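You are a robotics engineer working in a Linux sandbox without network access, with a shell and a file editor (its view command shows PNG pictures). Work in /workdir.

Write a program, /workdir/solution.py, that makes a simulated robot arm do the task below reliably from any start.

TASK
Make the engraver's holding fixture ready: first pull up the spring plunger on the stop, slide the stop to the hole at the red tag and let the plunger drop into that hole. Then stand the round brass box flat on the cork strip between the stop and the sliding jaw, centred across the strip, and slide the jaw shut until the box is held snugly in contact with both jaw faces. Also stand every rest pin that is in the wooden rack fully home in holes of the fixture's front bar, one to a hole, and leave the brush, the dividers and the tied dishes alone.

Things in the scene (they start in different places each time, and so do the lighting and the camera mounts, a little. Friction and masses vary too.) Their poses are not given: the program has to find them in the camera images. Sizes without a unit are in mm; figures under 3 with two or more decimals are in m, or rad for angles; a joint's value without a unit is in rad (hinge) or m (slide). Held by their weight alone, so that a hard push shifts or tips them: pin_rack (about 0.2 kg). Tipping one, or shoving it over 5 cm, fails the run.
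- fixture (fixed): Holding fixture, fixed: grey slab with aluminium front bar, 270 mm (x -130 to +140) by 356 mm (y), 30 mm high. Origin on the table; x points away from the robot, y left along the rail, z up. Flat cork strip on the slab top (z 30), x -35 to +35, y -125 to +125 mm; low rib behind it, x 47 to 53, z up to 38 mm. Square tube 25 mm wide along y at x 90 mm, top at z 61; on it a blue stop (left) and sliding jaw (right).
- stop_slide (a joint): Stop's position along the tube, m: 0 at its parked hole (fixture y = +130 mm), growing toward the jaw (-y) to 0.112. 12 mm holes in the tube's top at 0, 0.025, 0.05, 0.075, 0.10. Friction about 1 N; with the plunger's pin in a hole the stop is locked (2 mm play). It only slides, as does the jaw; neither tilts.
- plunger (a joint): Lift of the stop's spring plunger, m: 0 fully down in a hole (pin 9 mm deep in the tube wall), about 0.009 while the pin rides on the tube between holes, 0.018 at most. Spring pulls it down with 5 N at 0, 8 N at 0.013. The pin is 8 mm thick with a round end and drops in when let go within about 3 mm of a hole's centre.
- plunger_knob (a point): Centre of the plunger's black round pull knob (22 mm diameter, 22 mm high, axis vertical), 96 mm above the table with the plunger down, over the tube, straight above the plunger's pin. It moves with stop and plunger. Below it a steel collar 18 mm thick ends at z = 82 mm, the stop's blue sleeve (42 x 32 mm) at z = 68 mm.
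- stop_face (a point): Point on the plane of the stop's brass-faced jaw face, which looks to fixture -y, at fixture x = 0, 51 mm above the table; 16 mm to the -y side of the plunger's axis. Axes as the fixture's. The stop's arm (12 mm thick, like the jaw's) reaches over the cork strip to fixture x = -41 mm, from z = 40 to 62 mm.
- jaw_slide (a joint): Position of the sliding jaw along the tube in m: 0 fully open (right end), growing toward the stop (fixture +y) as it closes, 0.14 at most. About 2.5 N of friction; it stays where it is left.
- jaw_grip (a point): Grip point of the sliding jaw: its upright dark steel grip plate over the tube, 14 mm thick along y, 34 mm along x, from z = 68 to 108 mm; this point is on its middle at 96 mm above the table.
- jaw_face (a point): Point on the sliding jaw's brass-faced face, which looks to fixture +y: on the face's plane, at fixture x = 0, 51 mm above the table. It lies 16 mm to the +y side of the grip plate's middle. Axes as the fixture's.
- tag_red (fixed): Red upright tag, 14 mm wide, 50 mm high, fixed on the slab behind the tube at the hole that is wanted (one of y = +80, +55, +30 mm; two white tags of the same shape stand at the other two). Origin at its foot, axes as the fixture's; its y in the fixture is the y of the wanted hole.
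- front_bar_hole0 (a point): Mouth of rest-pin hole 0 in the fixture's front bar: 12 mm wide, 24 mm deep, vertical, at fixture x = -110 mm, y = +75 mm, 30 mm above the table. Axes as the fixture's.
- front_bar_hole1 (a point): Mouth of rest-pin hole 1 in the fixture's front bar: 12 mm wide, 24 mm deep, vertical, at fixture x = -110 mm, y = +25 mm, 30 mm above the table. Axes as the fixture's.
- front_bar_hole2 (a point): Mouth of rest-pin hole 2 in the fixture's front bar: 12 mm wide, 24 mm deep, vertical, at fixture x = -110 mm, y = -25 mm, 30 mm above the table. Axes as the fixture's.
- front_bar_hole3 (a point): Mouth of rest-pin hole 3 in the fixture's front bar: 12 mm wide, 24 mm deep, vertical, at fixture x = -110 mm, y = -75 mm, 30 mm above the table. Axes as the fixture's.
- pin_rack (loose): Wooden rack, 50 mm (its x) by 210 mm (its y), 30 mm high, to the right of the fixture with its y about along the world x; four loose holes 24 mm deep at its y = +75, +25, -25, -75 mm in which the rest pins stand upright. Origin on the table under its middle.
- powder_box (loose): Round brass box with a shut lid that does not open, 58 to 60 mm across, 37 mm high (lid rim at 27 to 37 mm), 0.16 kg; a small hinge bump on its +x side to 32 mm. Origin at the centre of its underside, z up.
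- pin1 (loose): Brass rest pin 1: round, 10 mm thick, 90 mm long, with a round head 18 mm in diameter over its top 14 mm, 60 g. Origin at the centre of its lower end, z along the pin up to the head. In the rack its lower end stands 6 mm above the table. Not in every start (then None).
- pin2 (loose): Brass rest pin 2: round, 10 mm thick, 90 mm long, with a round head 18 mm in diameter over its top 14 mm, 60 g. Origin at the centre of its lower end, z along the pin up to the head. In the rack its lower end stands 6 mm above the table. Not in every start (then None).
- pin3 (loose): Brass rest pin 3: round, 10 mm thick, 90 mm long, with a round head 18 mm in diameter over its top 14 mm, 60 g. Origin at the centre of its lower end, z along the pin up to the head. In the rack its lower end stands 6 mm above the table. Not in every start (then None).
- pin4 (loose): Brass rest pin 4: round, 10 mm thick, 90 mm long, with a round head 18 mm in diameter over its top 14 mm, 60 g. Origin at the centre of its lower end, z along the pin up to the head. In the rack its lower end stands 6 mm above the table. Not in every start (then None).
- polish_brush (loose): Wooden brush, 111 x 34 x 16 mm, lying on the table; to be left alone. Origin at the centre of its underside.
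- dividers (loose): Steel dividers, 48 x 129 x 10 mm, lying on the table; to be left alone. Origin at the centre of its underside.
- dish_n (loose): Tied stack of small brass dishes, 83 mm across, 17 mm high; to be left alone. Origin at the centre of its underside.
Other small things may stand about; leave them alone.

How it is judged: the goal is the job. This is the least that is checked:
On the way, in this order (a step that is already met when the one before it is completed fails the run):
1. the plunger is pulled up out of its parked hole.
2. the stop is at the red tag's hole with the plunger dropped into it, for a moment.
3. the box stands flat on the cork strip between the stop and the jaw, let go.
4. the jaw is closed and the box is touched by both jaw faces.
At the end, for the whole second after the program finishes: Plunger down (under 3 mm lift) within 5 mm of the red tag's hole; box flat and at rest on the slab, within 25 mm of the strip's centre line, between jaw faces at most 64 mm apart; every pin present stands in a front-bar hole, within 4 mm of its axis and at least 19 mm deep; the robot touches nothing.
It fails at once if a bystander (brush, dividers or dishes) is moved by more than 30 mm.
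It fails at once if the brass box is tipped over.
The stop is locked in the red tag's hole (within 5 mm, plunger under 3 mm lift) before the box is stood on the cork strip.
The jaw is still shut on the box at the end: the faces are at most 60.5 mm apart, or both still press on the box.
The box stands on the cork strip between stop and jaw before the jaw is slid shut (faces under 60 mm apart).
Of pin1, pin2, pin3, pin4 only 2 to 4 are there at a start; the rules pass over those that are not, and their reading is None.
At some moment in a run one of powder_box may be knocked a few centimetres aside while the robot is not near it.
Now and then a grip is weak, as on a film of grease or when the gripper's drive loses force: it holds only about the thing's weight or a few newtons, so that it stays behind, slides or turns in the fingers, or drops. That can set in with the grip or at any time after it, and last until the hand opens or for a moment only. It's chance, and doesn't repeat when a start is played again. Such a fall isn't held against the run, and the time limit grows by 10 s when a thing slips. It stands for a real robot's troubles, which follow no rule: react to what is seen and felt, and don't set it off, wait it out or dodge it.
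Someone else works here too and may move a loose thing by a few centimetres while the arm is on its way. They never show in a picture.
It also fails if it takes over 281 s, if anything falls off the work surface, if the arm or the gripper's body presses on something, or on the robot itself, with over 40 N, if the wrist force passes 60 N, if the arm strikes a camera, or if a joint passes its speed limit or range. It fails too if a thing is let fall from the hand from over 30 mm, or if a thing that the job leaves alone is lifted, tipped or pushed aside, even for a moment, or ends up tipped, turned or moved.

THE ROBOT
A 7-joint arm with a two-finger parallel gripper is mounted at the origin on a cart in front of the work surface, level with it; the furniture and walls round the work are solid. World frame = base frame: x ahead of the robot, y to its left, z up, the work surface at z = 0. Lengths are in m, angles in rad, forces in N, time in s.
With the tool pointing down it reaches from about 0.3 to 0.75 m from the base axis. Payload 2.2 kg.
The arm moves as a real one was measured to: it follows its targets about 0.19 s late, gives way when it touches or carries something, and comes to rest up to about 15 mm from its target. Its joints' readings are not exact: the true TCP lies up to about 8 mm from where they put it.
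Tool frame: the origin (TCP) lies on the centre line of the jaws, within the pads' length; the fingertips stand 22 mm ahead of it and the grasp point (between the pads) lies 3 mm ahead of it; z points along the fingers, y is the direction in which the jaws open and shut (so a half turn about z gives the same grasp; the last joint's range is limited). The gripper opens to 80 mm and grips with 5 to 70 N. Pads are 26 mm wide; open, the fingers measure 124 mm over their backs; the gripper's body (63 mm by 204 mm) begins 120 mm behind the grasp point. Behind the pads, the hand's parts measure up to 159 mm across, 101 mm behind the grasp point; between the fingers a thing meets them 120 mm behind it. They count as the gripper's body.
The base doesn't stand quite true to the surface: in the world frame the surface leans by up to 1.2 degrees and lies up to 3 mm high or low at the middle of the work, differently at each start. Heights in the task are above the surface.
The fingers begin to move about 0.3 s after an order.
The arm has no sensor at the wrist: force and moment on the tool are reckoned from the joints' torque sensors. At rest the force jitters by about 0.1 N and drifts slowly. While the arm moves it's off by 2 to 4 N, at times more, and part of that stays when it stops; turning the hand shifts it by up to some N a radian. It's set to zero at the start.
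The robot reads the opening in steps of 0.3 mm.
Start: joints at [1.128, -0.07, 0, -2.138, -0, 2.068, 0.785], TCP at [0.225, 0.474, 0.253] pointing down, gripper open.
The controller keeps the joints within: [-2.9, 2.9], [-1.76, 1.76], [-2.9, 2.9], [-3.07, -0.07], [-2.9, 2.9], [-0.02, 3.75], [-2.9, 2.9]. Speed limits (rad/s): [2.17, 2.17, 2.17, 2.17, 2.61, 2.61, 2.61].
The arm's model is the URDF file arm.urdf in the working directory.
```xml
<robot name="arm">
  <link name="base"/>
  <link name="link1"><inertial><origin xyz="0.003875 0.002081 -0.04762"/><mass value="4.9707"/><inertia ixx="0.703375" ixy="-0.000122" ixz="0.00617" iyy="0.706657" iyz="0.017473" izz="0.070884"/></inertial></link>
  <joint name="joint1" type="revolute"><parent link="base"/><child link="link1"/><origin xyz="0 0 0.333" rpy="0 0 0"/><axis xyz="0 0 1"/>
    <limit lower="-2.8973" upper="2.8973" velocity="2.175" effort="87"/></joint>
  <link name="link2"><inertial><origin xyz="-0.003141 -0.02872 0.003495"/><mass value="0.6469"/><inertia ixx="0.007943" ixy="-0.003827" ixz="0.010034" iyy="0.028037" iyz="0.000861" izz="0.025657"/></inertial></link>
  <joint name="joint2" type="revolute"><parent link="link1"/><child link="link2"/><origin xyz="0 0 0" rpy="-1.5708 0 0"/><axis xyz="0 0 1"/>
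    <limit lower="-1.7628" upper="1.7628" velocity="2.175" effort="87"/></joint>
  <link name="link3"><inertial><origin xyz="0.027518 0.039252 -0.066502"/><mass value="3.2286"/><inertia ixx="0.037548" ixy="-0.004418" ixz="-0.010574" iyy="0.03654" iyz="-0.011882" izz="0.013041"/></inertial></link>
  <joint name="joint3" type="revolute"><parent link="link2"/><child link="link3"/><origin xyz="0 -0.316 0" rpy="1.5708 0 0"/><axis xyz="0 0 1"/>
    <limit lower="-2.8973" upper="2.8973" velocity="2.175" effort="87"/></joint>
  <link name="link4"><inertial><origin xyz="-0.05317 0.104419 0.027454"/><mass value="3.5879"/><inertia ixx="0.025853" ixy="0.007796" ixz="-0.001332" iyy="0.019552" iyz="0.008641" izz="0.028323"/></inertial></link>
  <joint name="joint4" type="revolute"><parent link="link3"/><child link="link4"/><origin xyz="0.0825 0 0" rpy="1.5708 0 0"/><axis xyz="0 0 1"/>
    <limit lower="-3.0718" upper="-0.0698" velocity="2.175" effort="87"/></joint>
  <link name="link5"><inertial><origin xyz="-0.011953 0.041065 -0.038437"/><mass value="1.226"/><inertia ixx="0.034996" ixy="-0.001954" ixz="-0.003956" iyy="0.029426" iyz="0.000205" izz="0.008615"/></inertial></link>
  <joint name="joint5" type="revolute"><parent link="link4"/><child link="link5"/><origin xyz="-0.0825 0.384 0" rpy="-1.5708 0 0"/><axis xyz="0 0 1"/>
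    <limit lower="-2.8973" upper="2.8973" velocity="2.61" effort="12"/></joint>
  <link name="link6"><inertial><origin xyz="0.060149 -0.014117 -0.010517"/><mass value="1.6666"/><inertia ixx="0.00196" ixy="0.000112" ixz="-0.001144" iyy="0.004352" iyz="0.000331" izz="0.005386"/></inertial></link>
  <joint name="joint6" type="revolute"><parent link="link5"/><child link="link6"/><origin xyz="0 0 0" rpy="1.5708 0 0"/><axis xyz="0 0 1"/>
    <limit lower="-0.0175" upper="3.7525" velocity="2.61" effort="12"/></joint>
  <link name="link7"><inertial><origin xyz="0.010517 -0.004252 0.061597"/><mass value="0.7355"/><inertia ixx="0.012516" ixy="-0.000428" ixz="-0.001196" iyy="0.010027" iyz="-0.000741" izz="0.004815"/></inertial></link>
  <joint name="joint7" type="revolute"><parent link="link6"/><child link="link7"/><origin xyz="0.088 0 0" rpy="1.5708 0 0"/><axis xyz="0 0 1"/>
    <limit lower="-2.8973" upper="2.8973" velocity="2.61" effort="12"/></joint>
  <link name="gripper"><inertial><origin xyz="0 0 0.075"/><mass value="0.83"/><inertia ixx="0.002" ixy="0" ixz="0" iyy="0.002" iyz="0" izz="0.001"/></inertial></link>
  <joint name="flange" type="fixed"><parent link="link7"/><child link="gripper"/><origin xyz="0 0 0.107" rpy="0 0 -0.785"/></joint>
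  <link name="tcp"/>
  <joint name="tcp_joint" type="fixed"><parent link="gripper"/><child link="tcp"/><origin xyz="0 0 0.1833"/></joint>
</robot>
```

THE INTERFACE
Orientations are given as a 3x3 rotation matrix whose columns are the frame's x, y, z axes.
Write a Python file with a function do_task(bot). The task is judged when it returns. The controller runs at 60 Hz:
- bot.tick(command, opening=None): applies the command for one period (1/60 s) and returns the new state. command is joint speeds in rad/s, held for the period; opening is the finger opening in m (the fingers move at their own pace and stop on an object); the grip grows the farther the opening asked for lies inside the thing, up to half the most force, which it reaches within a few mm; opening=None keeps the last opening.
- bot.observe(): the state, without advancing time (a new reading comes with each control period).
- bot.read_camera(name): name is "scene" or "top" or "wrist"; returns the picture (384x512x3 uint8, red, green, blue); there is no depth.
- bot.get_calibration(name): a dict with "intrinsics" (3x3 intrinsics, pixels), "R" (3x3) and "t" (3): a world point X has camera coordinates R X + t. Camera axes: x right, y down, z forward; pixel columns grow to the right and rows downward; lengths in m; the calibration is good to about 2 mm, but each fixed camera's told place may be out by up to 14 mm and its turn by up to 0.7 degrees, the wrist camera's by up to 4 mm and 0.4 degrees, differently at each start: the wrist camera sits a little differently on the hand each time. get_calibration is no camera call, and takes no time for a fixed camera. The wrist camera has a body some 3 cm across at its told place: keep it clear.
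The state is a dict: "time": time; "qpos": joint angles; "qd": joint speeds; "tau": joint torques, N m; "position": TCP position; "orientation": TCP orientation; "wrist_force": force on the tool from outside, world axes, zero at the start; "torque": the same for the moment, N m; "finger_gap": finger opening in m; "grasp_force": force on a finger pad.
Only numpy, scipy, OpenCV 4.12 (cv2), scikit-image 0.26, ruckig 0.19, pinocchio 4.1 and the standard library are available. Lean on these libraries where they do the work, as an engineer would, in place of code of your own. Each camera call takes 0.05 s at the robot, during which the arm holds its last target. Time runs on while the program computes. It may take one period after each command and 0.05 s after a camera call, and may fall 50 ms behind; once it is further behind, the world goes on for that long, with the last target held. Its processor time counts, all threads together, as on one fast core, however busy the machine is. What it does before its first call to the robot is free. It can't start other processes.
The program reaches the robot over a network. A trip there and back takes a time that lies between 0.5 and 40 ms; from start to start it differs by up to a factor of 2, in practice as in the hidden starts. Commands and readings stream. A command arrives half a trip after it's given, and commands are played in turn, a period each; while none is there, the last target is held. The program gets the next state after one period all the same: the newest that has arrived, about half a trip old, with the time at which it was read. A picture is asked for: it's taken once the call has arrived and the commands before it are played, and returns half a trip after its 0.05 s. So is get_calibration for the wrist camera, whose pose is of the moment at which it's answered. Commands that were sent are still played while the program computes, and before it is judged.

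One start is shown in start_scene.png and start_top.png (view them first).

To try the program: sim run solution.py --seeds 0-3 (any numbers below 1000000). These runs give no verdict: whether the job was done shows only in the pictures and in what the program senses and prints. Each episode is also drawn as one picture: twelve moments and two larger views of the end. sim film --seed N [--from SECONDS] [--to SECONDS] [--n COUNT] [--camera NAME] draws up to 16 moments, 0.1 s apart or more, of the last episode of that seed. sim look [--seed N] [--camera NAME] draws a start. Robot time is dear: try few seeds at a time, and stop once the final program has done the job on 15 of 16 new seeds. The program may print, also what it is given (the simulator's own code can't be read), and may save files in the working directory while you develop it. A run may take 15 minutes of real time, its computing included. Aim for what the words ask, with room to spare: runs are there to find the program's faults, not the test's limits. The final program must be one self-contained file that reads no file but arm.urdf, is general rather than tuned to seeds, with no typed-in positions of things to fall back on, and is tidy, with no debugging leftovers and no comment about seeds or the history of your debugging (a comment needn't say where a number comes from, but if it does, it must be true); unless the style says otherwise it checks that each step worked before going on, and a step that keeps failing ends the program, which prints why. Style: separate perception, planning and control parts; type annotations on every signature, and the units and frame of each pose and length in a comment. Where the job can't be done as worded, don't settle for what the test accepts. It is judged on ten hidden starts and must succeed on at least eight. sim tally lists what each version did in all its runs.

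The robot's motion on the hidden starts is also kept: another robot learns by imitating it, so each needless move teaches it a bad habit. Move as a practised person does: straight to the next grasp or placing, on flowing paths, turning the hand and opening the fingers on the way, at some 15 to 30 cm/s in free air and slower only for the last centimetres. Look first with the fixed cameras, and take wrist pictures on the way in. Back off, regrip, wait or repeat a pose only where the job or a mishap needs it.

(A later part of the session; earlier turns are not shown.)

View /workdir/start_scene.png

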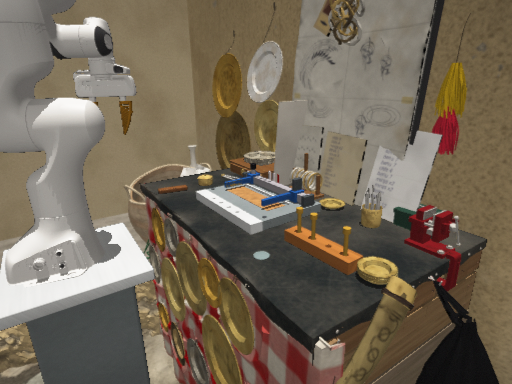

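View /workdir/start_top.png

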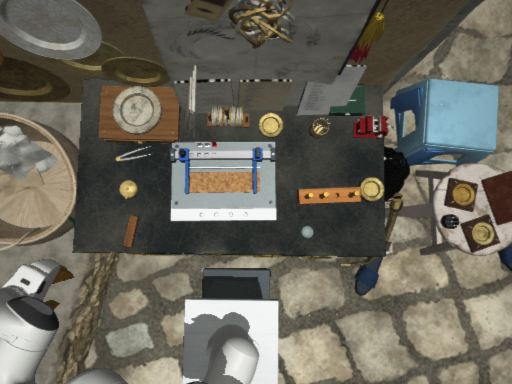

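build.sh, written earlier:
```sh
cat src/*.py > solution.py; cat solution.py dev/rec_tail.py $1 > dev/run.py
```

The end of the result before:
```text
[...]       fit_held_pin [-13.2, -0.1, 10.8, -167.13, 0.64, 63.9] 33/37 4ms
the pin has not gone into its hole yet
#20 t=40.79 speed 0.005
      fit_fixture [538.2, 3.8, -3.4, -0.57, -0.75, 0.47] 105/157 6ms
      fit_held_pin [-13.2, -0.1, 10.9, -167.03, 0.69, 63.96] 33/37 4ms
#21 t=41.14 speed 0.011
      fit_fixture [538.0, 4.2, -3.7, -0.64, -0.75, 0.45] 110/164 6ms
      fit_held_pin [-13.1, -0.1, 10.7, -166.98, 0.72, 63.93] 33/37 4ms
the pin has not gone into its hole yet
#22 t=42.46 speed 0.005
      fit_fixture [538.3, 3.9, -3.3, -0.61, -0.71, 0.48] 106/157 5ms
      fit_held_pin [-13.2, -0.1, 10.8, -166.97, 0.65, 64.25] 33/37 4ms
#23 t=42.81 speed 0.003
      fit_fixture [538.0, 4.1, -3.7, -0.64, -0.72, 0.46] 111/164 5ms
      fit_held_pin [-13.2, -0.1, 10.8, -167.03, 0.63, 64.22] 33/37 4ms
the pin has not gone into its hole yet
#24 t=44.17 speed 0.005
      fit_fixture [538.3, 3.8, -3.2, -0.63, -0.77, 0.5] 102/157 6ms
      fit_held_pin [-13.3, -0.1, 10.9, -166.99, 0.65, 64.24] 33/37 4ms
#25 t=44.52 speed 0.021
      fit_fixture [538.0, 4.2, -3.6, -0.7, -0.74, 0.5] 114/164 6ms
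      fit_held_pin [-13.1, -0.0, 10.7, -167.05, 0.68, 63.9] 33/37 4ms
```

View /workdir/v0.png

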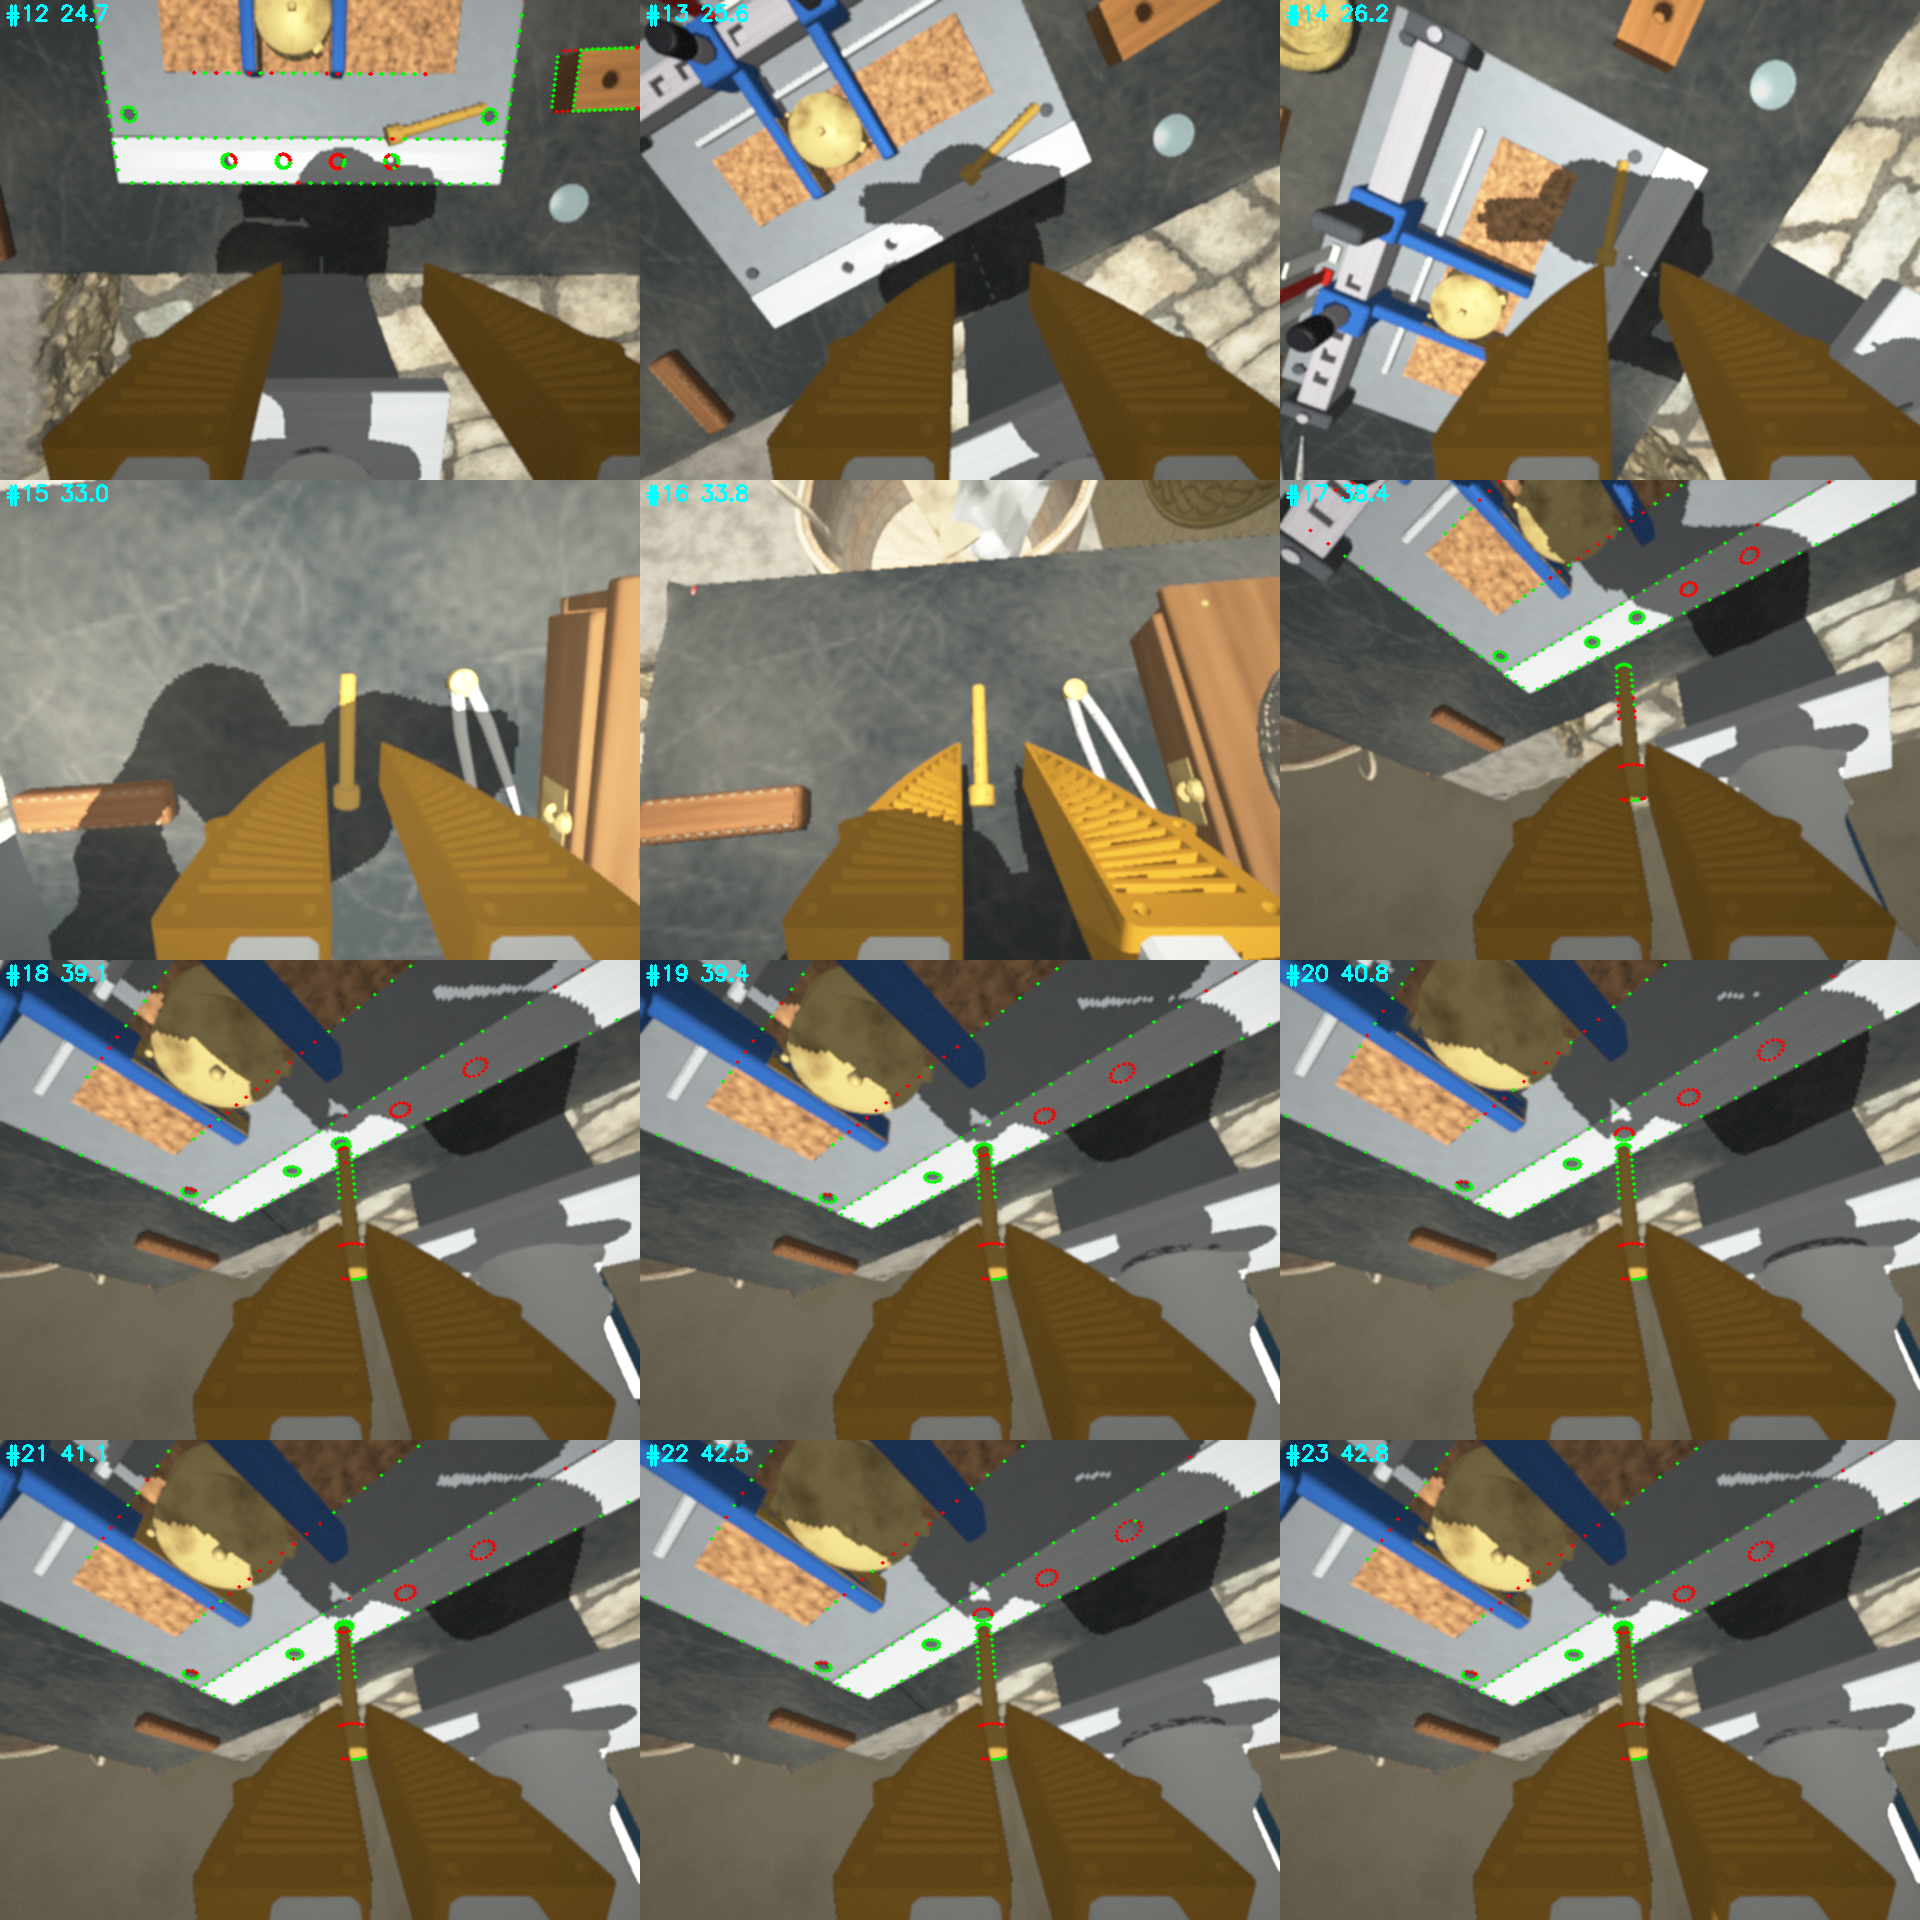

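```bash
cd /workdir && cat src/0_head.py src/1_perc.py
```

```bash
cd /workdir && cat src/2_plan.py src/3_ctrl.py
```

```bash
cd /workdir && cat src/4_task.py; cat dev/hook_pin.py dev/build.sh dev/ed.py
```

```text
"""Make the engraver's holding fixture ready: set the stop, clamp the box, stand the rest pins.

Lengths are in m, angles in rad, forces in N and times in s unless a comment says otherwise.
"World" is the base frame as the joint readings tell it. The readings' error changes over the
workspace, so each thing is measured again with the wrist camera from close by.

A Pose is a 4x4 matrix that takes points of a thing's frame into another frame.
A Hand is (x, y, z, roll, pitch, yaw): the TCP in the world, and the angles by which the tool is
turned from pointing straight down with its x axis along world x.

Parts: scene dimensions, perception, planning, control, and the task that ties them together.
"""
from __future__ import annotations

from collections import deque
from dataclasses import dataclass, replace
from typing import Any, Callable, Sequence

import cv2
import numpy as np
import pinocchio as pin

Array = np.ndarray
Pose = np.ndarray
Hand = np.ndarray


class StepFailed(Exception):
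    """A step did not work and cannot be put right."""


# ======================================================================================
# Scene dimensions (m). Heights are above the table; x and y are in the named thing's frame.
# ======================================================================================

SLAB_X = (-0.130, 0.140)                       # fixture frame
SLAB_HALF_Y, SLAB_TOP = 0.178, 0.030
BAR_BACK_X = -0.0896                           # where the front bar meets the slab
CORK_HALF_X = 0.0354
TUBE_X, TUBE_HALF, TUBE_TOP = 0.090, 0.0125, 0.061
TUBE_HOLE_YS, TUBE_HOLE_HALF = (0.105, 0.080, 0.055, 0.030), 0.006
SCREW_XS, SCREW_Y, SCREW_RADIUS, SCREW_TOP = (-0.070, 0.125), 0.160, 0.0062, 0.032
STOP_PARKED_Y = 0.130
TAG_X, TAG_YS = 0.125, (0.080, 0.055, 0.030)
FACE_OFFSET = 0.016                            # plunger axis or grip plate to its jaw face
ARM_END_X, ARM_THICK, ARM_BOTTOM, ARM_TOP = -0.041, 0.012, 0.040, 0.062
SLEEVE_HALF_X, SLEEVE_TOP = 0.021, 0.068
KNOB_Z, KNOB_WIDTH = 0.096, 0.022
PLATE_Z, PLATE_THICK, HANDLE_TOP = 0.096, 0.014, 0.108
BAR_HOLE_X, HOLE_RADIUS = -0.110, 0.0063
HOLE_YS = (0.075, 0.025, -0.025, -0.075)       # in the front bar and in the rack alike
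RACK_HALF_X, RACK_HALF_Y, RACK_TOP = 0.025, 0.105, 0.030
BOX_RADIUS, BOX_RIM_Z, BOX_HEIGHT = 0.0295, 0.030, 0.037
PIN_LENGTH, PIN_RADIUS, PIN_FOOT_Z = 0.090, 0.005, 0.006
HEAD_RADIUS, HEAD_LENGTH = 0.009, 0.014
PIN_TOP_Z = PIN_FOOT_Z + PIN_LENGTH
FINGERTIP, PAD_HALF, MAX_OPENING = 0.022, 0.013, 0.080   # tool frame


def make_pose(position: Sequence[float], turn: Sequence[float] = (0.0, 0.0, 0.0)) -> Pose:
    """Pose from a position (m) and a rotation vector (rad), both in the outer frame."""
    pose = np.eye(4)
    pose[:3, :3] = pin.exp3(np.asarray(turn, float))
    pose[:3, 3] = position
    return pose


def apply(pose: Pose, points: Array | Sequence[float]) -> Array:
    """Points (m) of the pose's own frame, in its outer frame."""
    return np.asarray(points, float) @ pose[:3, :3].T + pose[:3, 3]


def local(pose: Pose, points: Array | Sequence[float]) -> Array:
    """Points (m) of the pose's outer frame, in its own frame."""
    return (np.asarray(points, float) - pose[:3, 3]) @ pose[:3, :3]


def heading(pose: Pose) -> float:
    """Direction of the pose's x axis about the outer z axis (rad)."""
    return float(np.arctan2(pose[1, 0], pose[0, 0]))


def unit(vectors: Array) -> Array:
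    """Vectors scaled to length 1."""
    return vectors / (np.linalg.norm(vectors, axis=-1, keepdims=True) + 1e-12)


def wrap(angle: float, period: float) -> float:
    """The angle (rad) nearest to zero that differs by whole periods."""
    return (angle + period / 2) % period - period / 2


# ======================================================================================
# Perception
# ======================================================================================

# Weights on red, green and blue that bring out one kind of surface.
LIGHT = np.array([1.0, 1.0, 1.0]) / 3
WARM = np.array([1.0, 0.0, -1.0])
BLUE = -WARM
YELLOW = np.array([-0.8, 2.0, -1.2])
OCHRE = np.array([1.0, 0.0, -2.2])
WOOD_HUE = 0.46     # upper end of the wood's usual hue, see `yellowness`
GAMMA = 2.2         # edges are blurred evenly in light, not in pixel values
MIN_EDGE = 3.0      # least step of such a weighted colour per pixel that counts as an edge
EDGE_NOISE = 0.6    # pixels

# A finger's outline as the wrist camera sees it, measured in its pictures. Each row is a corner:
# tool x, distance outward from the finger's inner face, tool z (m).
FINGER = 1e-3 * np.array([
    [-13, 0, -85], [-13, 0, 22], [13, 0, 22], [13, 1.4, 22], [13, 14.6, -2], [13, 25.8, -28],
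    [13, 34.1, -56], [13, 38.2, -80], [13, 40.0, -100.1], [4, 37.9, -102.1],
    [10.5, 18, -101.9], [10.3, 7, -101.8]])
FINGER_EDGES = ((0, 1, 14), (1, 2, 5), (3, 4, 5), (4, 5, 6), (5, 6, 4), (7, 8, 5), (8, 9, 3),
                (10, 11, 4))   # two corners and a number of samples


@dataclass(frozen=True)
class View:
    """A picture with the geometry it was taken in."""
    rgb: Array
    intrinsics: Array             # pixels
    camera: Pose                  # in the world
    tool: Pose | None = None      # in the world; wrist pictures only
    hidden: Array | None = None   # non-zero at pixels behind the fingers

    @property
    def eye(self) -> Array:
        """The camera's place (m, world)."""
        return self.camera[:3, 3]

    def project(self, points: Array) -> Array:
        """Pixels (column, row) of points (m, world)."""
        rays = local(self.camera, points) @ self.intrinsics.T
        return rays[..., :2] / np.maximum(rays[..., 2:], 1e-3)

    def colours(self, pixels: Array) -> Array:
        """Colours at a 2-D grid of pixels."""
        return cv2.remap(self.rgb, pixels.astype(np.float32), None, cv2.INTER_LINEAR,
                         borderMode=cv2.BORDER_REPLICATE)

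    def shows(self, pixels: Array) -> Array:
        """Which of these pixels lie in the picture and clear of the fingers."""
        limit = np.array(self.rgb.shape[1::-1]) - 3
        clipped = np.clip(pixels, 2, limit)
        inside = (clipped[..., 0] == pixels[..., 0]) & (clipped[..., 1] == pixels[..., 1])
        if self.hidden is None:
            return inside
        return inside & (self.hidden[clipped[..., 1].astype(int), clipped[..., 0].astype(int)] == 0)

    def sample(self, points: Array) -> tuple[Array, Array]:
        """Colours at a 2-D grid of points (m, world), and which of them are in view."""
        pixels = self.project(points)
        return self.colours(pixels), self.shows(pixels)

    def without(self, rods: Sequence[tuple[Array, Array, float]]) -> View:
        """This wrist picture with rods (two ends in the world and a radius, m) hidden as well."""
        hidden = self.hidden.copy()
        for start, end, radius in rods:
            depth = local(self.camera, [start, end])[:, 2].min()
            if depth > 0.05:
                a, b = self.project(np.array([start, end])).round().astype(int).tolist()
                cv2.line(hidden, a, b, 1, int(2.2 * radius * self.intrinsics[0, 0] / depth) + 1)
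        return replace(self, hidden=hidden)


# ---- Kinds of surface, told by hue so that shadows matter little; each gives 0 to 1 ----

def ramp(value: Array, low: float, high: float) -> Array:
    """0 at `low`, 1 at `high`, clipped beyond."""
    return np.clip((value - low) / (high - low), 0.0, 1.0)


def is_warm(rgb: Array) -> Array:
    """Cork, wood or brass."""
    return ramp(rgb @ WARM / (rgb[..., 0] + rgb[..., 2] + 20), 0.10, 0.20)


def yellowness(rgb: Array) -> Array:
    """Hue of a warm colour: 0 for red, 1 for yellow."""
    return (rgb[..., 1] - rgb[..., 2]) / np.maximum(rgb @ WARM, 1.0)


def is_brass(rgb: Array, background: float = WOOD_HUE) -> Array:
    """Warm, and yellower than a background of this hue."""
    return is_warm(rgb) * ramp(yellowness(rgb), background + 0.03, background + 0.12)


def is_wood(rgb: Array) -> Array:
    """Warm, and the more so the redder."""
    return is_warm(rgb) - 0.5 * is_brass(rgb)


def is_blue(rgb: Array) -> Array:
    """The paint of the stop and the jaw."""
    return ramp(rgb @ BLUE / (rgb[..., 0] + rgb[..., 2] + 20), 0.10, 0.25)


def is_red(rgb: Array) -> Array:
    """The red tag."""
    return ramp((rgb[..., 0] - rgb[..., 1]) / (rgb[..., 0] + rgb[..., 1] + 20), 0.05, 0.35)


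# ---- Coarse search: slide a drawing of a thing over a plan view of the picture ----

Region = Callable[[Array, Array], Array]   # (x, y) in a thing's frame (m) -> inside or not
Trait = tuple[Callable[[Array], Array], Region, Region]   # a surface, where it is, where it is not


def rectangle(half_x: float, half_y: float, x0: float = 0.0, y0: float = 0.0) -> Region:
    """A rectangle by half sizes and centre (m, a thing's frame)."""
    return lambda x, y: (np.abs(x - x0) < half_x) & (np.abs(y - y0) < half_y)


def disc(radius: float) -> Region:
    """A disc (m) about a thing's origin."""
    return lambda x, y: np.hypot(x, y) < radius


def band(start: Array, end: Array, radius: float) -> Region:
    """Everything within `radius` of the line between two points (m, a thing's frame)."""
    dx, dy = end[0] - start[0], end[1] - start[1]

    def inside(x: Array, y: Array) -> Array:
        x, y = x - start[0], y - start[1]
        share = np.clip((x * dx + y * dy) / (dx * dx + dy * dy + 1e-12), 0.0, 1.0)
        return np.hypot(x - share * dx, y - share * dy) < radius

    return inside


def either(first: Region, second: Region) -> Region:
    """Two regions together."""
    return lambda x, y: first(x, y) | second(x, y)


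def search(view: View, plane: Pose, span: Sequence[float], size: float, cell: float,
           traits: Sequence[Trait], yaws: Sequence[float] = (0.0,),
           allowed: Callable[[Array], Array] | None = None) -> tuple[Pose, float]:
    """Best place for a flat thing in the x-y plane of `plane` (a pose in the world), within
    `span` (m, x and y) of its origin. `size` (m) bounds the drawing about the thing's origin,
    `cell` (m) is the grid, and `allowed` tells which world points may belong to the thing.
    Returns the thing's pose in the world and a score that is 1 for a perfect match."""
    margin = int(np.ceil(size / cell))
    xs, ys = (cell * np.arange(-n, n + 1) for n in (np.asarray(span) / cell).astype(int) + margin)
    grid = plane[:3, 3] + xs[:, None, None] * plane[:3, 0] + ys[None, :, None] * plane[:3, 1]
    rgb, seen = view.sample(grid)
    counts = True if allowed is None else allowed(grid)
    maps = [(np.where(seen, surface(rgb), 0.3) * counts).astype(np.float32)
            for surface, _, _ in traits]
    u, v = np.meshgrid(*[cell * np.arange(-margin, margin + 1)] * 2, indexing="ij")
    best = (-np.inf, plane)
    for yaw in yaws:
        x, y = u * np.cos(yaw) + v * np.sin(yaw), v * np.cos(yaw) - u * np.sin(yaw)
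        score = 0.0
        for picture, (_, inner, outer) in zip(maps, traits):
            inside = inner(x, y)
            around = outer(x, y) & ~inside
            kernel = (inside / inside.sum() - around / around.sum()).astype(np.float32)
            score = score + cv2.matchTemplate(picture, kernel, cv2.TM_CCORR) / len(traits)
        _, peak, _, (j, i) = cv2.minMaxLoc(score)
        if peak > best[0]:
            best = (peak, plane @ make_pose((xs[i + margin], ys[j + margin], 0), (0, 0, yaw)))
    return best[1], best[0]


def upright(view: View, top: Pose, parts: Sequence[tuple[float, float]], margin: float) -> Region:
    """What the camera sees of an upright round thing, drawn in the plane of its top (a pose in
    the world). `parts` are radius and depth below the top (m), from the top down."""
    eye = local(top, view.eye)
    region, start = disc(0.0), np.zeros(3)
    for radius, depth in parts:
        end = eye * depth / (eye[2] + depth)
        region = either(region, band(start, end, radius * eye[2] / (eye[2] + depth / 2) + margin))
        start = end
    return region


# ---- Fine fit: move a model's edges onto the picture's edges ----
# Edges are rows of: a point (m), the edge's direction there, and colour weights that give a
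# higher value on the edge's left, as the camera sees it, than on its right.

def line(start: Sequence[float], end: Sequence[float], count: int, colour: Array) -> Array:
    """Edges along a straight line (m), its ends left out."""
    start, end = np.asarray(start, float), np.asarray(end, float)
    edges = np.empty((count, 9))
    edges[:, :3] = start + ((np.arange(count) + 1.0) / (count + 1))[:, None] * (end - start)
    edges[:, 3:6], edges[:, 6:] = unit(end - start), colour
    return edges


def ring(centre: Sequence[float], radius: float, count: int, colour: Array) -> Array:
    """Edges round a level circle (m) that is seen from above and has `colour` inside."""
    angles = np.arange(count) * 2 * np.pi / count
    outward = np.c_[np.cos(angles), np.sin(angles), np.zeros(count)]
    return np.c_[centre + radius * outward, -outward[:, 1], outward[:, 0], np.zeros(count),
                 np.tile(colour, (count, 1))]


def skyline(edges: Array, eye: Array, drop: float) -> Array:
    """Turn the rim of an upright solid's top into its outline from `eye` (m, the same frame):
    where a wall faces the eye, the outline is that wall's foot, `drop` (m) lower."""
    towards = eye - edges[:, :3]
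    facing = edges[:, 4] * towards[:, 0] - edges[:, 3] * towards[:, 1] > 0
    return edges - np.outer(facing, [0, 0, drop, 0, 0, 0, 0, 0, 0])


def border(xs: Sequence[float], ys: Sequence[float], z: float, spacing: float,
           colour: Array) -> Array:
    """Edges round a level rectangle (m) that is seen from above and has `colour` inside."""
    corners = np.array([(xs[0], ys[0], z), (xs[1], ys[0], z), (xs[1], ys[1], z), (xs[0], ys[1], z)])
    return np.vstack([line(a, b, max(2, int(np.linalg.norm(b - a) / spacing)), colour)
                      for a, b in zip(corners, np.roll(corners, -1, axis=0))])


def placed(pose: Pose, edges: Array) -> Array:
    """Edges of a pose's own frame, in its outer frame."""
    return np.c_[apply(pose, edges[:, :3]), edges[:, 3:6] @ pose[:3, :3].T, edges[:, 6:]]


def find_edges(view: View, edges: Array, reach: int) -> tuple[Array, Array, Array, Array]:
    """Look up to `reach` pixels to either side of each model edge (world). Returns the pixels
    found, the directions searched along, which edges are in view and which were found."""
    pixels = view.project(edges[:, :3])
    along = unit(view.project(edges[:, :3] + 1e-4 * edges[:, 3:6]) - pixels)
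    left = np.c_[along[:, 1], -along[:, 0]]
    steps = np.arange(-reach - 2, reach + 3)
    colours = view.colours(pixels[:, None] + steps[:, None] * left[:, None])
    profile = np.einsum("nsc,nc->ns", colours ** GAMMA, edges[:, 6:])
    slope = profile[:, 2:] - profile[:, :-2]
    level = (colours @ LIGHT).max(axis=1, keepdims=True) + 1.0
    slope /= 2 * GAMMA * level ** (GAMMA - 1)
< truncated lines 333-521 >
...                         np.outer(np.sin(angles), radii), 0.029), axis=-1)
    rgb, seen = view.sample(apply(box, grid))
    extent = is_warm(rgb).sum(axis=1) * (radii[1] - radii[0])
    around = np.maximum(np.roll(extent, 5), np.roll(extent, -5))
    clear = seen.all(axis=1)
    bump = np.maximum(extent - around, 0) * (clear & np.roll(clear, 5) & np.roll(clear, -5))
    bump = (bump + np.roll(bump, 1) + np.roll(bump, -1)).reshape(2, -1).sum(axis=0) / 3
    return float(angles[np.argmax(bump)]) if bump.max() > 0.001 else None


# ---- The rack and the pins ----

def search_rack(view: View, guess: Pose, span: Sequence[float], yaws: Sequence[float],
                allowed: Callable[[Array], Array]) -> Pose | None:
    """Rough pose in the world of the rack."""
    traits = [(is_wood, rectangle(RACK_HALF_X, RACK_HALF_Y),
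               rectangle(RACK_HALF_X + 0.02, RACK_HALF_Y + 0.02))]
    pose, score = search(view, raised(guess, RACK_TOP), span, 0.135, 0.005, traits, yaws, allowed)
    return raised(pose, -RACK_TOP) if score > 0.2 else None


def fit_rack(view: View, guess: Pose) -> Pose | None:
    """The rack's pose in the world, near `guess` and on its plane; None unless both long sides
    and an end are seen there."""
    rim = border((-RACK_HALF_X, RACK_HALF_X), (-RACK_HALF_Y, RACK_HALF_Y), RACK_TOP, 0.005, WARM)
    pose, matched = fit_pose(view, guess, rim, [0.005, 0.005, 0.001, 1e-6, 1e-6, 0.05], (10, 5, 2))
    ends, left, right = (matched[side].sum() for side in
                         (rim[:, 3] != 0, rim[:, 4] > 0, rim[:, 4] < 0))
    return pose if ends >= 5 and min(left, right) >= 6 and left + right >= 30 else None


def hue_of(view: View, frame: Pose, half_x: float, half_y: float, z: float) -> float:
    """Usual hue of a level rectangle of wood or cork about a frame's z axis (sizes in m)."""
    grid = np.stack(np.broadcast_arrays(np.linspace(-0.85, 0.85, 12)[:, None] * half_x,
                                        np.linspace(-0.95, 0.95, 40) * half_y, z), axis=-1)
    rgb, seen = view.sample(apply(frame, grid))
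    hues = yellowness(rgb)[seen & (is_warm(rgb) > 0.9)]
    return float(np.percentile(hues, 35)) if len(hues) else 0.5


def pins_shown(view: View, holder: Pose, x: float, background: float) -> Array:
    """For the four holes at this x (m) of the rack or fixture: how much of the shaft of a pin
    standing or leaning there shows as brass (0 to 1) against a background hue; NaN if hidden."""
    leans = 0.1 * np.array([(0, 0, 10), (1, 0, 10), (-1, 0, 10), (0, 1, 10), (0, -1, 10)])
    shafts = leans[:, None] * np.linspace(0.032, 0.062, 10)[:, None] + (x, 0, PIN_FOOT_Z)
    rgb, seen = view.sample(apply(holder, np.vstack([shafts + (0, y, 0) for y in HOLE_YS])))
    share = (is_brass(rgb, background) * seen).sum(axis=1) / np.maximum(seen.sum(axis=1), 5)
    in_view = seen.mean(axis=1)[::len(leans)] > 0.6
    return np.where(in_view, share.reshape(len(HOLE_YS), -1).max(axis=1), np.nan)


def find_head(view: View, guess: Pose, background: float) -> Pose | None:
    """Pose in the world of a standing pin's top, at the height of `guess` and close to it,
    against a background of this hue."""
    parts = [(HEAD_RADIUS, HEAD_LENGTH), (PIN_RADIUS, 0.055)]
    inner, outer = (upright(view, guess, parts, margin) for margin in (0.0, 0.003))
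    pose, score = search(view, guess, (0.015, 0.015), 0.022, 0.0007,
                         [(lambda rgb: is_brass(rgb, background), inner, outer)])
    return pose if score > 0.4 and view.shows(view.project(pose[None, :3, 3]))[0] else None


def find_lying_pin(view: View, guess: Pose, span: Sequence[float], background: float,
                   allowed: Callable[[Array], Array]) -> tuple[Pose, float]:
    """Pose in the world of a pin that lies on the plane of `guess` within `span` (m) of it, and
    the score of the match. The pose is on that plane under the pin's middle, x towards its foot."""
    inner, outer = (either(rectangle(PIN_LENGTH / 2 + m, PIN_RADIUS + m),
                           rectangle(HEAD_LENGTH / 2 + m, HEAD_RADIUS + m,
                                     (HEAD_LENGTH - PIN_LENGTH) / 2)) for m in (0.0, 0.006))
    traits = [(lambda rgb: is_brass(rgb, background), inner, outer)]
    height = (PIN_RADIUS + HEAD_RADIUS) / 2
    axis, _ = search(view, raised(guess, height), span, 0.054, 0.003, traits,
                     np.radians(np.arange(0, 360, 10)), allowed)
    turns = np.radians([turn + flip for flip in (0, 180) for turn in (-6, -3, 0, 3, 6)])
    axis, score = search(view, axis, (0.008, 0.005), 0.054, 0.001, traits, turns)
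    return raised(axis, -height), score


def pin_edges(eye: Array) -> Array:
    """Outline of a pin that is seen from above and aside, from `eye` (m). All is in the frame of
    the pin's top, whose z axis points from the pin's foot to its head."""
    towards = unit(eye * (1, 1, 0))
    aside = PIN_RADIUS * np.array([-towards[1], towards[0], 0.0])
    foot, neck = np.array([0, 0, -PIN_LENGTH]), np.array([0, 0, -0.045])
    rim = ring(foot, PIN_RADIUS, 28, WARM)
    head = skyline(ring((0, 0, 0), HEAD_RADIUS, 28, WARM), eye, HEAD_LENGTH)
    return np.vstack([rim[rim[:, :3] @ towards > 0.3 * PIN_RADIUS],
                      line(foot + aside, neck + aside, 8, WARM),
                      line(neck - aside, foot - aside, 8, WARM),
                      head[np.abs(head[:, :3] @ aside) < 0.75 * HEAD_RADIUS * PIN_RADIUS]])


def fit_held_pin(view: View, guess: Pose) -> Pose | None:
    """Pose in the tool frame of the top of the pin in the hand, given a guess in that frame.
    The pin's y axis is along the tool's, so the pads leave it free along x and z and about y."""
    start = view.tool @ guess
    pose, matched = fit_pose(view, start, pin_edges(local(start, view.eye)),
                             [0.002, 0.0006, 0.004, 0.015, 0.08, 1e-6], (16, 8, 3, 2))
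    seen = matched[:11].sum() >= 5 and matched.sum() >= 14
    return np.linalg.inv(view.tool) @ pose if seen else None


# ---- What is known of the scene ----

REACH_CENTRE, REACH_SPAN = (0.53, 0.0, 0.0), (0.20, 0.48)   # m, world: where the arm can work
BOX_MATCH, PIN_MATCH, PIN_SHOWN = 0.42, 0.42, 0.5           # least scores that count


def need(value: Any, what: str) -> Any:
    """The result of a search, which must have found something."""
    if value is None:
        raise StepFailed(f"{what} was not found in the pictures")
    return value


class Scene:
    """Where things are. `fixture` is a pose in the world. All other poses and lengths (m) are in
    the fixture's frame, so they move along when the fixture is measured anew. The `see_` methods
    take a wrist picture and tell whether it showed the thing."""

    def __init__(self, top: View) -> None:
        centre = make_pose(REACH_CENTRE)
        rough = need(search_fixture(top, centre, REACH_SPAN, np.radians(np.arange(-24, 25, 4))),
                     "the fixture")
        self.fixture: Pose = need(
            fit_fixture(top, rough, [0.006] * 2 + [1e-6] * 3 + [0.04], (4, 2, 2)), "the fixture")
        self.close_up = False                      # has the wrist camera measured the fixture yet
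        self.tag_y = find_tag(top, self.fixture)
        self.stop_y = STOP_PARKED_Y
        self.jaw_y: float = need(find_slider(top, self.fixture, 1, (-0.14, 0.0)), "the jaw")
        box, score = find_box(top, centre, REACH_SPAN, WOOD_HUE, self.off_slab)
        self.box = self.inside(need(box if score > BOX_MATCH else None, "the box"))
        self.box_start = self.box                  # a free patch of table once the box has gone
        self.hinge: float | None = None            # rad, heading of the box's hinge, modulo pi
        rough = need(search_rack(top, centre, REACH_SPAN, np.radians(np.arange(-90, 90, 6)),
                                 self.off_slab), "the rack")
        self.rack = self.inside(need(fit_rack(top, rough), "the rack"))
        self.in_rack = np.zeros(len(HOLE_YS), bool)   # per hole: does a pin stand in it
        self.in_bar = np.zeros(len(HOLE_YS), bool)
        self.heads: dict[int, Pose] = {}           # tops of pins as seen, by hole, in the rack's frame
        self.fallen = np.eye(4)                    # a lying pin, or where one was lost
        self._count_rack(top)

    def inside(self, pose: Pose) -> Pose:
        """A pose in the world, in the fixture's frame."""
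        return np.linalg.inv(self.fixture) @ pose

    def off_slab(self, points: Array) -> Array:
        """Which points (m, world) lie beside the fixture."""
        x, y, _ = np.moveaxis(local(self.fixture, points), -1, 0)
        return (x < SLAB_X[0]) | (x > SLAB_X[1]) | (np.abs(y) > SLAB_HALF_Y)

    def on_slab(self, points: Array) -> Array:
        """Which points (m, world) lie over the fixture."""
        return ~self.off_slab(points)

    def pin_top(self, hole: int) -> Pose:
        """Top of the pin in a hole of the rack."""
        return self.rack @ self.heads.get(hole, make_pose((0, HOLE_YS[hole], PIN_TOP_Z)))

    def next_pin(self) -> int:
        """The filled hole of the rack that is nearest to the front bar, if any is filled."""
        ways = [np.linalg.norm(self.pin_top(hole)[:2, 3] - (BAR_HOLE_X, 0)) + (not filled)
                for hole, filled in enumerate(self.in_rack)]
        return int(np.argmin(ways))

    def rods(self) -> list[tuple[Array, Array, float]]:
        """What stands up from the table and the slab, as rods: two ends and a radius."""
        feet = [apply(self.rack, (0, y, 0)) for y in np.array(HOLE_YS)[self.in_rack]] \
            + [np.array([BAR_HOLE_X, y, 0]) for y in np.array(HOLE_YS)[self.in_bar]]
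        rods = [(foot + (0, 0, SLAB_TOP), foot + (0, 0, PIN_TOP_Z), HEAD_RADIUS) for foot in feet]
        rods.append((self.box[:3, 3], self.box[:3, 3] + (0, 0, BOX_HEIGHT), BOX_RADIUS))
        for y, side in ((self.stop_y, -1), (self.jaw_y, 1)):
            arm_y = y + side * (FACE_OFFSET - ARM_THICK / 2)
            rods.append((np.array([ARM_END_X, arm_y, ARM_TOP]), np.array([TUBE_X, arm_y, ARM_TOP]),
                         ARM_THICK))
            rods.append((np.array([TUBE_X, y, TUBE_TOP]), np.array([TUBE_X, y, HANDLE_TOP]),
                         SLEEVE_HALF_X))
        rods.append((np.array([TUBE_X, -SLAB_HALF_Y, SLEEVE_TOP]),
                     np.array([TUBE_X, SLAB_HALF_Y, SLEEVE_TOP]), TUBE_HALF))
        return rods

    def _on_either_level(self, view: View, near: Pose, span: Sequence[float],
                         find: Callable[..., tuple[Pose, float]]) -> tuple[Pose, float]:
        """The better match of a brass thing on the table or on the slab, and its score."""
        cork = hue_of(view, self.fixture, CORK_HALF_X, 0.125, SLAB_TOP)
        found = []
        for z, hue, allowed in ((0.0, WOOD_HUE, self.off_slab), (SLAB_TOP, cork + 0.04, self.on_slab)):
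            plane = self.fixture @ make_pose((near[0, 3], near[1, 3], z))
            corners = [(i * span[0], j * span[1], 0) for i in (-1, 0, 1) for j in (-1, 0, 1)]
            if allowed(apply(plane, corners)).any():
                found.append(find(view, plane, span, hue, allowed))
        pose, score = max(found, key=lambda match: match[1])
        return self.inside(pose), score

    def _count_rack(self, view: View) -> float:
        """Note which holes of the rack are filled; return the hue of its wood."""
        rack = self.fixture @ self.rack
        hue = hue_of(view, rack, RACK_HALF_X, RACK_HALF_Y, RACK_TOP)
        shown = pins_shown(view, rack, 0.0, hue)
        self.in_rack = np.where(np.isnan(shown), self.in_rack, shown > PIN_SHOWN)
        return hue

    def see_fixture(self, view: View) -> bool:
        """Measure the fixture."""
        if self.close_up:
            pose = fit_fixture(view, self.fixture, [0.003] * 3 + [0.006] * 3, (9, 5, 3, 2))
        else:
            pose = search_fixture(view, self.fixture, (0.045, 0.045), (0.0,))
            if pose is not None:
                pose = fit_fixture(view, pose, [0.006] * 3 + [0.015] * 3, (12, 8, 4, 2))
        if pose is not None:
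            self.fixture, self.close_up = pose, True
        return pose is not None

    def see_stop(self, view: View) -> bool:
        """Measure the fixture, the red tag and the stop."""
        if not self.see_fixture(view):
            return False
        self.tag_y = find_tag(view, self.fixture) or self.tag_y
        y = find_slider(view, self.fixture, -1, (0.012, 0.140))
        self.stop_y = self.stop_y if y is None else y
        return y is not None

    def see_jaw(self, view: View) -> bool:
        """Measure the fixture and the jaw."""
        if not self.see_fixture(view):
            return False
        y = find_slider(view, self.fixture, 1, (-0.14, self.stop_y - 0.045))
        self.jaw_y = self.jaw_y if y is None else y
        return y is not None

    def see_box(self, view: View, span: Sequence[float] = (0.08, 0.08)) -> bool:
        """Measure the box within `span` (m) of where it last was."""
        box, score = self._on_either_level(view, self.box, span, find_box)
        if score < BOX_MATCH:
            return False
        self.box = box
        if self.hinge is None and box[2, 3] < SLAB_TOP / 2:
            self.hinge = find_hinge(view, self.fixture @ box)
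        return True

    def see_rack(self, view: View) -> bool:
        """Measure the rack, which holes are filled, and the head of the next pin."""
        self.see_fixture(view)
        guess = self.fixture @ self.rack
        rack = fit_rack(view, guess)
        if rack is None:
            rough = search_rack(view, guess, (0.06, 0.06), np.radians([-16, -8, 0, 8, 16]),
                                self.off_slab)
            rack = None if rough is None else fit_rack(view, rough)
        if rack is None:
            return False
        self.rack = self.inside(rack)
        hue, hole = self._count_rack(view), self.next_pin()
        head = find_head(view, rack @ make_pose((0, HOLE_YS[hole], PIN_TOP_Z)), hue)
        if head is None or not self.in_rack[hole]:
            return False
        self.heads[hole] = np.linalg.inv(rack) @ head
        return True

    def see_bar(self, view: View) -> bool:
        """Note which holes of the front bar are filled."""
        if not self.see_fixture(view):
            return False
        shown = pins_shown(view, self.fixture, BAR_HOLE_X, 0.0)
        self.in_bar = np.where(np.isnan(shown), self.in_bar, shown > PIN_SHOWN)
        return not np.isnan(shown).any()

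    def see_fallen(self, view: View, span: Sequence[float] = (0.04, 0.04)) -> bool:
        """Measure a lying pin within `span` (m) of where it last was."""
        rods = [(apply(self.fixture, a), apply(self.fixture, b), r) for a, b, r in self.rods()]
        pose, score = self._on_either_level(view.without(rods), self.fallen, span, find_lying_pin)
        if score > PIN_MATCH:
            self.fallen = pose
        return score > PIN_MATCH
```

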